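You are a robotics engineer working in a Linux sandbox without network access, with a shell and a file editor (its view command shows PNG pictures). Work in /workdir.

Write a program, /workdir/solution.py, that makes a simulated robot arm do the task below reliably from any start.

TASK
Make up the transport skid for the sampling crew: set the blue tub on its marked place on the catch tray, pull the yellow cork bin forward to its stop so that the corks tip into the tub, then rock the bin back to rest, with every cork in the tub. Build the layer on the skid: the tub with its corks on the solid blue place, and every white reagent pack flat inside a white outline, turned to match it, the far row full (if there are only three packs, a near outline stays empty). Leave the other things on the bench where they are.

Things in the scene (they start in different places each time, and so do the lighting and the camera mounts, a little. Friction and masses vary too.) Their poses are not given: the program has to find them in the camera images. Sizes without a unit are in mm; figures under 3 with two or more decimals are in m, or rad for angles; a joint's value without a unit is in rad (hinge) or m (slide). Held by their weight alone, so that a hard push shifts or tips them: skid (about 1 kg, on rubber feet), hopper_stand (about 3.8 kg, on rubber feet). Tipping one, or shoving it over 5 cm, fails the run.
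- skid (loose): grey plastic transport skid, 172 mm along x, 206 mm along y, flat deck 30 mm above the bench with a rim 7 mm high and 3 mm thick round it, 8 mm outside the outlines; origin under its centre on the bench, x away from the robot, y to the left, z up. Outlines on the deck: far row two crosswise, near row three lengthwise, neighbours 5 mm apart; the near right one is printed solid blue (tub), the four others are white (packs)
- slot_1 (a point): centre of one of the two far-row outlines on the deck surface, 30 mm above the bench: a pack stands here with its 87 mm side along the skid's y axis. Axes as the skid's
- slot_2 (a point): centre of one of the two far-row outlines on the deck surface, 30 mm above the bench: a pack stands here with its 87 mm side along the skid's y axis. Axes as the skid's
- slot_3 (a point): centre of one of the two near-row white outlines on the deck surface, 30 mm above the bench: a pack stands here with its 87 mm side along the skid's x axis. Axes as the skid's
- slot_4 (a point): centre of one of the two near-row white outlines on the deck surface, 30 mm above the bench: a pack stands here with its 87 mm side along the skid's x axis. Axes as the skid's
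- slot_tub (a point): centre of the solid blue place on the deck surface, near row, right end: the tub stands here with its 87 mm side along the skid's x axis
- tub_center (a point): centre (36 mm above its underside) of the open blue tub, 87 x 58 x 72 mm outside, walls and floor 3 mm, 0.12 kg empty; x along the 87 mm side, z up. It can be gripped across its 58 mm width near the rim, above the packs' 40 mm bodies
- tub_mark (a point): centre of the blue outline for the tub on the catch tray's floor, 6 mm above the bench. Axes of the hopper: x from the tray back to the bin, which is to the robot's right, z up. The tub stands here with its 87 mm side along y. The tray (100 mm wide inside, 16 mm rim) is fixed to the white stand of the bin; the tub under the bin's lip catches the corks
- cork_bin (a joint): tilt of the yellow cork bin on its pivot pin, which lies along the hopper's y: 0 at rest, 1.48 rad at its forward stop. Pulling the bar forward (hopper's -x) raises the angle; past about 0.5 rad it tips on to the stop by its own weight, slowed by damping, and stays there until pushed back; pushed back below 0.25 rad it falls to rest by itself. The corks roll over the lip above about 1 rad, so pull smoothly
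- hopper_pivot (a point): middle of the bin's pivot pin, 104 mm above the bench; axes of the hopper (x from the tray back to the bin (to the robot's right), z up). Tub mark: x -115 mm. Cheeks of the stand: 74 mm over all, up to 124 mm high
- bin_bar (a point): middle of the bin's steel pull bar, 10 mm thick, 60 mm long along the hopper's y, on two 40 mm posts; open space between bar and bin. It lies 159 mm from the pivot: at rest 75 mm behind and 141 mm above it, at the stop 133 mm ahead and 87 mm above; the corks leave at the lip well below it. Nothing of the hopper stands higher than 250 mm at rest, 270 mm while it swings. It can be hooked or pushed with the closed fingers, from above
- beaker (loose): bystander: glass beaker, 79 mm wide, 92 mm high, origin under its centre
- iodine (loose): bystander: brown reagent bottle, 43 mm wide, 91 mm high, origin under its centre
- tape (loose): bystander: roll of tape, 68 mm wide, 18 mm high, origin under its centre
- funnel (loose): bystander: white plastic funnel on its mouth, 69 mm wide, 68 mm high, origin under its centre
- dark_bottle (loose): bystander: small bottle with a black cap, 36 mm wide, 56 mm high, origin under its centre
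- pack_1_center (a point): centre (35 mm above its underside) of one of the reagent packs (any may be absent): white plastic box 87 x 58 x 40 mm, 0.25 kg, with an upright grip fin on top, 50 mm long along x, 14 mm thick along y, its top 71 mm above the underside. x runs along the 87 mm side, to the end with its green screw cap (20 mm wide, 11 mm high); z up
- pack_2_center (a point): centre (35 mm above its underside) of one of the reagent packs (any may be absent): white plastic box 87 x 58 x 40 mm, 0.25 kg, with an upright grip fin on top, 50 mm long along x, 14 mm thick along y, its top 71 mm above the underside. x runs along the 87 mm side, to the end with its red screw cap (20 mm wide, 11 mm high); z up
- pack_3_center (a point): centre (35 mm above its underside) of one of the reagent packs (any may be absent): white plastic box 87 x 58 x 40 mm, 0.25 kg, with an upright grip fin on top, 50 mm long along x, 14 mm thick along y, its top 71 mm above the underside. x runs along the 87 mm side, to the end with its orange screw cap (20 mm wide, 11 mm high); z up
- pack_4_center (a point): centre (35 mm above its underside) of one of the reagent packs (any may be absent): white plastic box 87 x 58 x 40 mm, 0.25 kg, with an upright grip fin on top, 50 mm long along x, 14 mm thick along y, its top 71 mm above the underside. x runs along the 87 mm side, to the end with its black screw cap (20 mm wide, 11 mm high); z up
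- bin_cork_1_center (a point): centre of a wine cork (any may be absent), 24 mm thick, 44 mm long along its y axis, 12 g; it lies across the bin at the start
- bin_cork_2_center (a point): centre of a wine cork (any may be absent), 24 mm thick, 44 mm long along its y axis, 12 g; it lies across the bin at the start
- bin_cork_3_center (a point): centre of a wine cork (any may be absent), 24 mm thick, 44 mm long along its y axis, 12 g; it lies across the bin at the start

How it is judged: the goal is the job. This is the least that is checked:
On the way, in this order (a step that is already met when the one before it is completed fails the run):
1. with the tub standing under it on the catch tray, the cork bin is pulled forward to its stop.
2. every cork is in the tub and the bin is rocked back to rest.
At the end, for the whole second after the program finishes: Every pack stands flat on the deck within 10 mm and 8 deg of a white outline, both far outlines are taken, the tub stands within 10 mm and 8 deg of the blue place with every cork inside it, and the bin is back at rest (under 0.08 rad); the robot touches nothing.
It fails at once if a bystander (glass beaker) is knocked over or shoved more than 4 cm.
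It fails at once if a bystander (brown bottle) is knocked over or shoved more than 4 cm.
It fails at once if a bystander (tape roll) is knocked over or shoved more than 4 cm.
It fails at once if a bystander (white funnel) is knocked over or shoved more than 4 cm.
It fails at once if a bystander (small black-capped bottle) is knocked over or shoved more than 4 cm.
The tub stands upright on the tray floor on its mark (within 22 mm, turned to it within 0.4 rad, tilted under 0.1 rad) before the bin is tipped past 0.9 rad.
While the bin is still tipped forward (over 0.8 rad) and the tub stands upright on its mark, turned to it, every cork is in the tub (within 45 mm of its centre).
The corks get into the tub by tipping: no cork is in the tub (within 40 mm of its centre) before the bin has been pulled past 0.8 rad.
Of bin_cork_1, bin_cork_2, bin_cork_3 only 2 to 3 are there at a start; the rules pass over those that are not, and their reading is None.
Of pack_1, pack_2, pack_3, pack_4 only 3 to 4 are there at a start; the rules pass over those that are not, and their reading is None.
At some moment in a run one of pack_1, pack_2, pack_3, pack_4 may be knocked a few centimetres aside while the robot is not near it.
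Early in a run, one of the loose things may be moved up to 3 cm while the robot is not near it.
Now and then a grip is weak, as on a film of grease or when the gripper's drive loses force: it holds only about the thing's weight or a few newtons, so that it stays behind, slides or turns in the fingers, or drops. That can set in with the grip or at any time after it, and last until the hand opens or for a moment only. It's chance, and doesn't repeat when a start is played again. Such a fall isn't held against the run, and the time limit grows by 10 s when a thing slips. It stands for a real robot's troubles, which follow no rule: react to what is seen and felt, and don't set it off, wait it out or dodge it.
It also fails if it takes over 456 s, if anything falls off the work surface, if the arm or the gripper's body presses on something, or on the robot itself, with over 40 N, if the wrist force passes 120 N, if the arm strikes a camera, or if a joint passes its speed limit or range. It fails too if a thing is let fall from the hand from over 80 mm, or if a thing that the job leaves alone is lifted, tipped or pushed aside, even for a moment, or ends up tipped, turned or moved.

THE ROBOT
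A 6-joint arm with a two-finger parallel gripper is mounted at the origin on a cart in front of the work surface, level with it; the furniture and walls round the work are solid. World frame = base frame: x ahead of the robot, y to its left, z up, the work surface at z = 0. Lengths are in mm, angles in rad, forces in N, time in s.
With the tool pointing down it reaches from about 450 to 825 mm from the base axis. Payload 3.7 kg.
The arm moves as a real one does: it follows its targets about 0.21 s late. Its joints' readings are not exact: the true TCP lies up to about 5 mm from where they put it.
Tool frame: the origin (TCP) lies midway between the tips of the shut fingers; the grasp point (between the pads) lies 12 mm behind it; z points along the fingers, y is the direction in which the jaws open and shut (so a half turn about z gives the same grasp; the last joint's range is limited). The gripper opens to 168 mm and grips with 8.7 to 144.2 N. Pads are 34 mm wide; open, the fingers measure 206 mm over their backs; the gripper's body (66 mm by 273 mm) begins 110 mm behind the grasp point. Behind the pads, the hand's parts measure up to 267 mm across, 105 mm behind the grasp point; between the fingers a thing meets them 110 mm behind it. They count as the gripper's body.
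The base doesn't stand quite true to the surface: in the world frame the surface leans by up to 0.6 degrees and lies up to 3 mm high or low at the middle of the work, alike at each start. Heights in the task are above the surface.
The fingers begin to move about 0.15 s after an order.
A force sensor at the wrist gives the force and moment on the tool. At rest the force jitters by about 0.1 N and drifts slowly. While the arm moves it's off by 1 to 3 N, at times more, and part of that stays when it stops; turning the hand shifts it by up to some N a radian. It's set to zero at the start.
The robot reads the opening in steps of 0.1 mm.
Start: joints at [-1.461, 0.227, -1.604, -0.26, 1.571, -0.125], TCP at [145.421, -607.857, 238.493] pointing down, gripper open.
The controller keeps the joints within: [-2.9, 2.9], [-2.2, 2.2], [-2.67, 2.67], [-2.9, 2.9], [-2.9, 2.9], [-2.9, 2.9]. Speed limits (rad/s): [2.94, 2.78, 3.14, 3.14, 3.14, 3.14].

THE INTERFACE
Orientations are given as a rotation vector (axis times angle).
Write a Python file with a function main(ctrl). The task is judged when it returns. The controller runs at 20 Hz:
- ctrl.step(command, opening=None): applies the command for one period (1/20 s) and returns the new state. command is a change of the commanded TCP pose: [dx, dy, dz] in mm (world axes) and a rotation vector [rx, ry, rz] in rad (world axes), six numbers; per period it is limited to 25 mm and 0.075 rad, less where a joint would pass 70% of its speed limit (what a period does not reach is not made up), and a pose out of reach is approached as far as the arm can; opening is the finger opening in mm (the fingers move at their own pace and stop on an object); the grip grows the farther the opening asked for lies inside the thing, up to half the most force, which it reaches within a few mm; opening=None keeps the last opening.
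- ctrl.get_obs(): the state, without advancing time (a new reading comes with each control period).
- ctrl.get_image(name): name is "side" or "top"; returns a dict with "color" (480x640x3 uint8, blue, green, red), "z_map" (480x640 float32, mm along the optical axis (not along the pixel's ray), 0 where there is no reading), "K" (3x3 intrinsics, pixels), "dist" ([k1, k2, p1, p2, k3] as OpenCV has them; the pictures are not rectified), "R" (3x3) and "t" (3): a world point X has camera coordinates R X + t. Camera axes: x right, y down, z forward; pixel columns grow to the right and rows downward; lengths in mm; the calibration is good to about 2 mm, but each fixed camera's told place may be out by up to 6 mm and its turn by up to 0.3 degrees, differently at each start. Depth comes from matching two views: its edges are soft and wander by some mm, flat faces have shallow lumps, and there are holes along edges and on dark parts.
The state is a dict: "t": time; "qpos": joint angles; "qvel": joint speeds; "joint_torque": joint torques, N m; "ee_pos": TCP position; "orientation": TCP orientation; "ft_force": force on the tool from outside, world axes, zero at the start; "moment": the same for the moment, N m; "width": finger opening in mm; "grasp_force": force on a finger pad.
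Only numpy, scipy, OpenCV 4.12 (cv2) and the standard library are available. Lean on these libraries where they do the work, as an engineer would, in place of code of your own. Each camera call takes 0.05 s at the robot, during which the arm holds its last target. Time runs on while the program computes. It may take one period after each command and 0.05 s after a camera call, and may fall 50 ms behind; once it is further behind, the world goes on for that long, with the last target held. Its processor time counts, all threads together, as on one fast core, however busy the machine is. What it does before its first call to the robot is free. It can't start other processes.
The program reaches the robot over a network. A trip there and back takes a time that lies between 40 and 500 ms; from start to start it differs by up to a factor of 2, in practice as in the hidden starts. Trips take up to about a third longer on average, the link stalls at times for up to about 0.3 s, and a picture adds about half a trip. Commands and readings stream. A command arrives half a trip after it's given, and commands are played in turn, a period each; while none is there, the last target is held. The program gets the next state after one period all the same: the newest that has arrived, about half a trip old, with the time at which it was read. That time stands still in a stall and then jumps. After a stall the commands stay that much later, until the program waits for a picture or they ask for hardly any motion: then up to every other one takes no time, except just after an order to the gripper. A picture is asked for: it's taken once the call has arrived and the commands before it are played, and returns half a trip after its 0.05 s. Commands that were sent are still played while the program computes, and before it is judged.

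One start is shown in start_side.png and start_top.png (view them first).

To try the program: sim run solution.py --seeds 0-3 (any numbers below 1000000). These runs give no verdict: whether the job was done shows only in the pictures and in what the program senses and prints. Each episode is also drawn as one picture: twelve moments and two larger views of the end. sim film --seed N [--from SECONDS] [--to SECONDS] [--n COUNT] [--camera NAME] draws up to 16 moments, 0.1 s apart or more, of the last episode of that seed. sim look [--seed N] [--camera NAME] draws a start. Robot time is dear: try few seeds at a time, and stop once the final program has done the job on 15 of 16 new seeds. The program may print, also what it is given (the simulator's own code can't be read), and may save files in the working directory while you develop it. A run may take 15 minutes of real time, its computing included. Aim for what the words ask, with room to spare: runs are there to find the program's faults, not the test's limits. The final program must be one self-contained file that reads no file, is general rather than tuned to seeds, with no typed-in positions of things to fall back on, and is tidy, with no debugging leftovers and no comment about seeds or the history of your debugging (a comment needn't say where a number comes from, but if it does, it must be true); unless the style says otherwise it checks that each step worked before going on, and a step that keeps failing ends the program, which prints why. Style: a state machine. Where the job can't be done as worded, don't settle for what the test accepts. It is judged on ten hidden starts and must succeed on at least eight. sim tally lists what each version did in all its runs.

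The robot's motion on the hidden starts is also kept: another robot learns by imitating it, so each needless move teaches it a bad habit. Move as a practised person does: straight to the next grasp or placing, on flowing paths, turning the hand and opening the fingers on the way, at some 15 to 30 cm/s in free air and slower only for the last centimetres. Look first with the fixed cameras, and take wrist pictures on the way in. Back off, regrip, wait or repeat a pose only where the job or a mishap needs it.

View /workdir/start_side.png

View /workdir/start_top.png

```bash
cd /workdir; ls -la; sim --help; sim run --help; sim film --help; sim look --help; nproc; free -g; python3 -V
```

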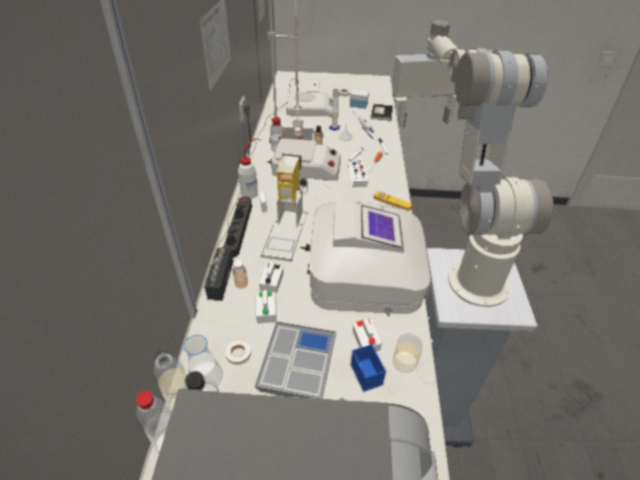

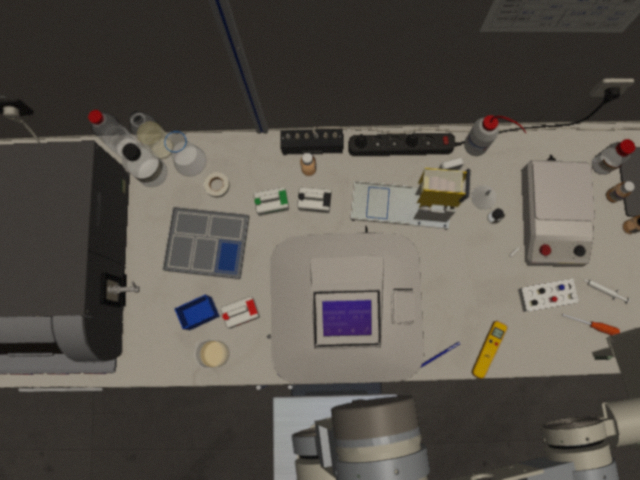

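```text
total 848
drwxr-xr-x  3 agent agent   4096 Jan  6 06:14 .
drwxr-xr-x 23 root  root    4096 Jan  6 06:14 ..
drwxr-xr-x  2 agent agent   4096 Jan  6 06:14 pics
-rw-r--r--  1 agent agent 429610 Jan  1  1970 start_side.png
-rw-r--r--  1 agent agent 425293 Jan  1  1970 start_top.png
usage: sim [-h] {run,look,film,tally} ...

positional arguments:
  {run,look,film,tally}

options:
  -h, --help            show this help message and exit
usage: sim run [-h] [--seeds SEEDS] [--film] program

positional arguments:
  program

options:
  -h, --help     show this help message and exit
  --seeds SEEDS
  --film
usage: sim film [-h] [--seed SEED] [--from START] [--to STOP] [--n N]
                [--camera CAMERA]

options:
  -h, --help       show this help message and exit
  --seed SEED
  --from START
  --to STOP
  --n N
  --camera CAMERA
usage: sim look [-h] [--seed SEED] [--camera CAMERA]

options:
  -h, --help       show this help message and exit
  --seed SEED
  --camera CAMERA
4
               total        used        free      shared  buff/cache   available
Mem:               7           0           7           0           0           7
Swap:              0           0           0
Python 3.13.15
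```

```bash
cd /workdir; mkdir -p data; cat > cap.py <<'E'
import numpy as np, pickle, time, os
def main(ctrl):
    o=ctrl.get_obs(); print(o)
    d={'obs':o}
    for n in ('top','side'):
        d[n]=[ctrl.get_image(n) for _ in range(3)]
        print(ctrl.get_obs()['t'])
    print({k:v for k,v in d['top'][0].items() if k not in('color','z_map')})
    print({k:v for k,v in d['side'][0].items() if k not in('color','z_map')})
    fn='data/cap_%d.pkl'%(time.time()*1000)
    pickle.dump(d,open(fn,'wb')); print(fn)
E
time sim run cap.py --seeds 0-7; ls -la data pics; sim tally; python3 -c "import cv2,scipy,matplotlib"
```

```text
seed 0: ran (4.58 s)
  peaks (forces smoothed over 0.04 s; joint_speed as a share of its limit): {'wrist_N': 0.04, 'joint_speed': 0.0}
  printed:
    {'t': 0.0, 'qpos': array([-1.46110047,  0.22662176, -1.60495259, -0.25952965,  1.5708026 ,
           -0.1251063 ]), 'qvel': array([ 0.00184177, -0.00120611, -0.00396685, -0.00183362, -0.00284609,
            0.0001108 ]), 'joint_torque': array([-1.58286867e-01, -4.98955348e+01,  3.35898668e+01, -8.78249974e+00,
           -2.13592985e-02,  4.40571123e-03]), 'ee_pos': array([ 145.37271586, -607.41153241,  237.96122187]), 'orientation': array([-2.46564889e+00,  1.94539515e+00,  1.36846130e-03]), 'ft_force': array([0., 0., 0.]), 'moment': array([-4.58963862e-05, -6.45776816e-04,  3.90637112e-04]), 'grasp_force': 0.0, 'width': 168.046}
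    1.4917
    3.1083
    {'K': array([[555.04763104,   0.        , 332.52826022],
           [  0.        , 555.04763104, 243.9090095 ],
           [  0.        ,   0.        ,   1.        ]]), 'dist': array([-0.06698478,  0.        ,  0.        ,  0.        ,  0.        ]), 'R': array([[ 2.58416966e-03, -9.99996416e-01, -7.00445451e-04],
           [-9.82389407e-01, -2.40780567e-03, -1.86829480e-01],
           [ 1.86827124e-01,  1.17090927e-03, -9.82392108e-01]]), 't': array([  -6.9128223 ,  538.87350958, 1372.21287293])}
    {'K': array([[437.37620437,   0.        , 323.26268169],
           [  0.        , 437.37620437, 241.027456  ],
           [  0.        ,   0.        ,   1.        ]]), 'dist': array([-0.0850342,  0.       ,  0.       ,  0.       ,  0.       ]), 'R': array([[-0.99872589, -0.0489481 , -0.01227497],
           [-0.02323351,  0.6619329 , -0.74920294],
           [ 0.04479727, -0.74796318, -0.66222676]]), 't': array([ 498.11475661,  151.88382058, 1383.71145613])}
    data/cap_1799216100932.pkl
seed 1: ran (5.04 s)
  peaks (forces smoothed over 0.04 s; joint_speed as a share of its limit): {'wrist_N': 0.04, 'joint_speed': 0.0}
  printed:
    {'t': 0.0, 'qpos': array([-1.46109745,  0.22662453, -1.6049568 , -0.25953266,  1.57080345,
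           -0.12509832]), 'qvel': array([-0.00053564,  0.0004698 , -0.00345979, -0.00054587,  0.00376948,
            0.00311054]), 'joint_torque': array([-1.55883027e-01, -4.99100708e+01,  3.35953532e+01, -8.78085352e+00,
           -9.10986626e-03,  1.02944611e-02]), 'ee_pos': array([ 145.37471193, -607.41014115,  237.957908  ]), 'orientation': array([-2.46564138e+00,  1.94539915e+00,  1.37188695e-03]), 'ft_force': array([0., 0., 0.]), 'moment': array([0.00748492, 0.00498966, 0.0028204 ]), 'grasp_force': 0.0, 'width': 168.046}
    1.6917
    3.55
    {'K': array([[555.04763104,   0.        , 332.52826022],
           [  0.        , 555.04763104, 243.9090095 ],
           [  0.        ,   0.        ,   1.        ]]), 'dist': array([-0.06698478,  0.        ,  0.        ,  0.        ,  0.        ]), 'R': array([[-1.90813395e-02, -9.99817794e-01,  5.31144235e-04],
           [-9.86496477e-01,  1.87406681e-02, -1.62706757e-01],
           [ 1.62667157e-01, -3.62863477e-03, -9.86674328e-01]]), 't': array([ -13.45688218,  504.45628066, 1380.51750761])}
    {'K': array([[437.37620437,   0.        , 323.26268169],
           [  0.        , 437.37620437, 241.027456  ],
           [  0.        ,   0.        ,   1.        ]]), 'dist': array([-0.0850342,  0.       ,  0.       ,  0.       ,  0.       ]), 'R': array([[-0.99946419, -0.0315995 , -0.00853207],
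           [-0.01491207,  0.6716536 , -0.74071524],
           [ 0.02913683, -0.74019113, -0.67176494]]), 't': array([ 495.79348146,  144.30240545, 1411.77746832])}
    data/cap_1799216102441.pkl
seed 2: ran (4.15 s)
  peaks (forces smoothed over 0.04 s; joint_speed as a share of its limit): {'wrist_N': 0.04, 'joint_speed': 0.0}
  printed:
    {'t': 0.0, 'qpos': array([-1.46109339,  0.22662463, -1.60495486, -0.25952993,  1.57080017,
           -0.1250959 ]), 'qvel': array([-0.00096436, -0.00167667,  0.0016622 ,  0.00083762,  0.00210365,
           -0.00241712]), 'joint_torque': array([-1.58247045e-01, -4.99198421e+01,  3.35894336e+01, -8.78272072e+00,
           -2.03534558e-02, -8.01328781e-03]), 'ee_pos': array([ 145.37614607, -607.40957452,  237.95827513]), 'orientation': array([-2.46564429e+00,  1.94539816e+00,  1.37653910e-03]), 'ft_force': array([0., 0., 0.]), 'moment': array([-0.0001149,  0.0010874,  0.00082  ]), 'grasp_force': 0.0, 'width': 168.046}
    1.2917
    2.6667
    {'K': array([[555.04763104,   0.        , 332.52826022],
           [  0.        , 555.04763104, 243.9090095 ],
           [  0.        ,   0.        ,   1.        ]]), 'dist': array([-0.06698478,  0.        ,  0.        ,  0.        ,  0.        ]), 'R': array([[-0.02898304, -0.99951715, -0.01120063],
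           [-0.98283274,  0.03053822, -0.18195388],
           [ 0.18220807,  0.00573477, -0.98324327]]), 't': array([  -1.49327834,  523.37407801, 1401.28497024])}
    {'K': array([[437.37620437,   0.        , 323.26268169],
           [  0.        , 437.37620437, 241.027456  ],
           [  0.        ,   0.        ,   1.        ]]), 'dist': array([-0.0850342,  0.       ,  0.       ,  0.       ,  0.       ]), 'R': array([[-0.99877471, -0.04432997, -0.0219986 ],
           [-0.01385   ,  0.67714511, -0.73571916],
           [ 0.04751065, -0.734513  , -0.67692938]]), 't': array([ 526.769249  ,  133.09732453, 1396.11912182])}
    data/cap_1799216100785.pkl
seed 3: ran (5.38 s)
  peaks (forces smoothed over 0.04 s; joint_speed as a share of its limit): {'wrist_N': 0.04, 'joint_speed': 0.0}
  printed:
    {'t': 0.0, 'qpos': array([-1.46109632,  0.22662409, -1.60495787, -0.25953028,  1.57080751,
           -0.12509991]), 'qvel': array([-0.00153053,  0.00158149, -0.00014779,  0.00152197, -0.00065865,
           -0.00160978]), 'joint_torque': array([-1.67524888e-01, -4.99362588e+01,  3.35869363e+01, -8.77028435e+00,
           -1.51225253e-02, -1.61799285e-03]), 'ee_pos': array([ 145.37654089, -607.40870252,  237.95704972]), 'orientation': array([-2.46564011e+00,  1.94539270e+00,  1.37066013e-03]), 'ft_force': array([0., 0., 0.]), 'moment': array([-0.00589246,  0.00092292,  0.00449197]), 'grasp_force': 0.0, 'width': 168.046}
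    1.7667
    3.8667
    {'K': array([[555.04763104,   0.        , 332.52826022],
           [  0.        , 555.04763104, 243.9090095 ],
           [  0.        ,   0.        ,   1.        ]]), 'dist': array([-0.06698478,  0.        ,  0.        ,  0.        ,  0.        ]), 'R': array([[-0.01232092, -0.9998925 , -0.00794912],
           [-0.98541822,  0.01349099, -0.16961402],
           [ 0.16970303,  0.0057434 , -0.98547851]]), 't': array([ -10.87087351,  519.62262436, 1400.25704894])}
    {'K': array([[437.37620437,   0.        , 323.26268169],
           [  0.        , 437.37620437, 241.027456  ],
           [  0.        ,   0.        ,   1.        ]]), 'dist': array([-0.0850342,  0.       ,  0.       ,  0.       ,  0.       ]), 'R': array([[-0.99575991, -0.09042263,  0.0169101 ],
           [-0.07381634,  0.6757227 , -0.73345074],
           [ 0.05489401, -0.73158908, -0.67953224]]), 't': array([ 505.42836635,  157.23204706, 1389.83712797])}
    data/cap_1799216103182.pkl
seed 4: ran (4.68 s)
  peaks (forces smoothed over 0.04 s; joint_speed as a share of its limit): {'wrist_N': 0.04, 'joint_speed': 0.0}
  printed:
    {'t': 0.0, 'qpos': array([-1.46109674,  0.22662465, -1.60495571, -0.25952786,  1.57080408,
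           -0.12510012]), 'qvel': array([-0.00025314,  0.00067786, -0.00150189, -0.00193737, -0.00156626,
            0.00092859]), 'joint_torque': array([-1.60180242e-01, -4.99284429e+01,  3.35868867e+01, -8.77832480e+00,
           -3.02669822e-02, -6.09433386e-03]), 'ee_pos': array([ 145.3752214 , -607.40894156,  237.9573196 ]), 'orientation': array([-2.46564132e+00,  1.94539409e+00,  1.37540740e-03]), 'ft_force': array([0., 0., 0.]), 'moment': array([ 0.00104528, -0.00195502,  0.00914851]), 'grasp_force': 0.0, 'width': 168.046}
    1.5083
    3.2167
    {'K': array([[555.04763104,   0.        , 332.52826022],
           [  0.        , 555.04763104, 243.9090095 ],
           [  0.        ,   0.        ,   1.        ]]), 'dist': array([-0.06698478,  0.        ,  0.        ,  0.        ,  0.        ]), 'R': array([[-0.03198004, -0.99948792, -0.00108537],
           [-0.98131706,  0.03160473, -0.189784  ],
           [ 0.18972112, -0.00500421, -0.98182527]]), 't': array([  -8.33166382,  543.60276792, 1362.33777885])}
    {'K': array([[437.37620437,   0.        , 323.26268169],
           [  0.        , 437.37620437, 241.027456  ],
           [  0.        ,   0.        ,   1.        ]]), 'dist': array([-0.0850342,  0.       ,  0.       ,  0.       ,  0.       ]), 'R': array([[-0.99590891, -0.08846142,  0.01843955],
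           [-0.0723903 ,  0.65890693, -0.74873313],
           [ 0.05408405, -0.74700484, -0.66261504]]), 't': array([ 510.48977062,  190.57781006, 1399.48643349])}
    data/cap_1799216133733.pkl
seed 5: ran (4.48 s)
  peaks (forces smoothed over 0.04 s; joint_speed as a share of its limit): {'wrist_N': 0.04, 'joint_speed': 0.0}
  printed:
    {'t': 0.0, 'qpos': array([-1.46109609,  0.22662146, -1.60495649, -0.25953488,  1.57080465,
           -0.12510391]), 'qvel': array([ 1.05678984e-03,  3.49206599e-03, -2.20010304e-03, -3.47125503e-03,
            1.08007759e-03,  5.67440840e-05]), 'joint_torque': array([-1.59083768e-01, -4.99487595e+01,  3.35757837e+01, -8.77321559e+00,
           -3.32421608e-02,  5.13246720e-03]), 'ee_pos': array([ 145.37602728, -607.41093344,  237.9604874 ]), 'orientation': array([-2.46565061e+00,  1.94539253e+00,  1.36437284e-03]), 'ft_force': array([0., 0., 0.]), 'moment': array([-0.00880445, -0.00309662, -0.00075114]), 'grasp_force': 0.0, 'width': 168.046}
    1.4083
    3.0
    {'K': array([[555.04763104,   0.        , 332.52826022],
           [  0.        , 555.04763104, 243.9090095 ],
           [  0.        ,   0.        ,   1.        ]]), 'dist': array([-0.06698478,  0.        ,  0.        ,  0.        ,  0.        ]), 'R': array([[-0.02003098, -0.99979597, -0.00260414],
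           [-0.98050877,  0.02015361, -0.19543893],
           [ 0.19545154, -0.00136145, -0.98071242]]), 't': array([ -10.41498187,  531.2754241 , 1395.16968641])}
    {'K': array([[437.37620437,   0.        , 323.26268169],
           [  0.        , 437.37620437, 241.027456  ],
           [  0.        ,   0.        ,   1.        ]]), 'dist': array([-0.0850342,  0.       ,  0.       ,  0.       ,  0.       ]), 'R': array([[-0.99967321, -0.01786704, -0.01828207],
           [ 0.00119661,  0.68168697, -0.73164297],
           [ 0.02553494, -0.73142576, -0.68144283]]), 't': array([ 504.53733425,  112.94136813, 1397.79955284])}
    data/cap_1799216132771.pkl
seed 6: ran (4.57 s)
  peaks (forces smoothed over 0.04 s; joint_speed as a share of its limit): {'wrist_N': 0.04, 'joint_speed': 0.0}
  printed:
    {'t': 0.0, 'qpos': array([-1.46110074,  0.22662096, -1.6049566 , -0.25953157,  1.57079916,
           -0.12509642]), 'qvel': array([-0.00173592,  0.00282783, -0.00027075, -0.00220882, -0.00108089,
            0.00118507]), 'joint_torque': array([-1.63627220e-01, -4.99296129e+01,  3.35887002e+01, -8.76793669e+00,
           -9.74462519e-03,  4.92847603e-03]), 'ee_pos': array([ 145.37137956, -607.41075898,  237.95997545]), 'orientation': array([-2.46564019e+00,  1.94540858e+00,  1.37373185e-03]), 'ft_force': array([0., 0., 0.]), 'moment': array([ 0.00108899, -0.00589208,  0.0040628 ]), 'grasp_force': 0.0, 'width': 168.046}
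    1.5167
    3.1
    {'K': array([[555.04763104,   0.        , 332.52826022],
           [  0.        , 555.04763104, 243.9090095 ],
           [  0.        ,   0.        ,   1.        ]]), 'dist': array([-0.06698478,  0.        ,  0.        ,  0.        ,  0.        ]), 'R': array([[ 0.02453341, -0.99969235, -0.00364969],
           [-0.98362953, -0.02348694, -0.17866536],
           [ 0.17852467,  0.00797322, -0.98390313]]), 't': array([ -38.04493549,  513.36141492, 1400.20304889])}
    {'K': array([[437.37620437,   0.        , 323.26268169],
           [  0.        , 437.37620437, 241.027456  ],
           [  0.        ,   0.        ,   1.        ]]), 'dist': array([-0.0850342,  0.       ,  0.       ,  0.       ,  0.       ]), 'R': array([[-0.99817206, -0.06025715, -0.00464984],
           [-0.03808375,  0.68687123, -0.72578064],
           [ 0.04692731, -0.72427688, -0.68791048]]), 't': array([ 503.14035807,  132.80062443, 1399.74600744])}
    data/cap_1799216134467.pkl
seed 7: ran (5.67 s)
  peaks (forces smoothed over 0.04 s; joint_speed as a share of its limit): {'wrist_N': 0.04, 'joint_speed': 0.0}
  printed:
    {'t': 0.0, 'qpos': array([-1.46109963,  0.22662476, -1.60495724, -0.25953604,  1.5708041 ,
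           -0.12510293]), 'qvel': array([-1.24831952e-03, -6.37302768e-06, -3.42373605e-04, -9.31779037e-05,
            2.87120054e-03, -1.87645342e-03]), 'joint_torque': array([-1.60468079e-01, -4.99171149e+01,  3.35797154e+01, -8.75736511e+00,
           -2.88472860e-02, -1.54442245e-02]), 'ee_pos': array([ 145.3736848 , -607.41129652,  237.95829839]), 'orientation': array([-2.46564489e+00,  1.94539706e+00,  1.36817383e-03]), 'ft_force': array([0., 0., 0.]), 'moment': array([ 0.00694337, -0.00242016, -0.00641084]), 'grasp_force': 0.0, 'width': 168.046}
    1.925
    4.1583
    {'K': array([[555.04763104,   0.        , 332.52826022],
           [  0.        , 555.04763104, 243.9090095 ],
           [  0.        ,   0.        ,   1.        ]]), 'dist': array([-0.06698478,  0.        ,  0.        ,  0.        ,  0.        ]), 'R': array([[-0.01443753, -0.99961514,  0.02368826],
           [-0.98555731,  0.01022885, -0.16903303],
           [ 0.16872567, -0.02578656, -0.98532568]]), 't': array([ -37.81226143,  513.06432935, 1372.35573374])}
    {'K': array([[437.37620437,   0.        , 323.26268169],
           [  0.        , 437.37620437, 241.027456  ],
           [  0.        ,   0.        ,   1.        ]]), 'dist': array([-0.0850342,  0.       ,  0.       ,  0.       ,  0.       ]), 'R': array([[-0.99691873, -0.07724697,  0.01363632],
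           [-0.06171304,  0.66506589, -0.74423039],
           [ 0.04842049, -0.74277875, -0.66778379]]), 't': array([ 497.60383026,  168.67900694, 1364.18708982])}
    data/cap_1799216137786.pkl
8 run
data:
total 100840
drwxr-xr-x 2 agent agent     4096 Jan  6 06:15 .
drwxr-xr-x 4 agent agent     4096 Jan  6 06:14 ..
-rw-r--r-- 1 agent agent 12905871 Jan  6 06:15 cap_1799216100785.pkl
-rw-r--r-- 1 agent agent 12905871 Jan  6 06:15 cap_1799216100932.pkl
-rw-r--r-- 1 agent agent 12905871 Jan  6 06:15 cap_1799216102441.pkl
-rw-r--r-- 1 agent agent 12905871 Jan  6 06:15 cap_1799216103182.pkl
-rw-r--r-- 1 agent agent 12905871 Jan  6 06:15 cap_1799216132771.pkl
-rw-r--r-- 1 agent agent 12905871 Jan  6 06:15 cap_1799216133733.pkl
-rw-r--r-- 1 agent agent 12905871 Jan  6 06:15 cap_1799216134467.pkl
-rw-r--r-- 1 agent agent 12905871 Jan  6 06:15 cap_1799216137786.pkl

pics:
total 8
drwxr-xr-x 2 agent agent 4096 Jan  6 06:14 .
drwxr-xr-x 4 agent agent 4096 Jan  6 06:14 ..
version 1, cap.py: 8 runs, on seeds 0-7; peak wrist force 0 N, highest fall 0 mm, largest shift of a thing to be left alone 0 mm
The program as it stands hasn't run.

real	1m12.144s
user	0m0.062s
sys	0m0.024s
Traceback (most recent call last):
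  File "<string>", line 1, in <module>
    import cv2,scipy,matplotlib
ModuleNotFoundError: No module named 'matplotlib'
```

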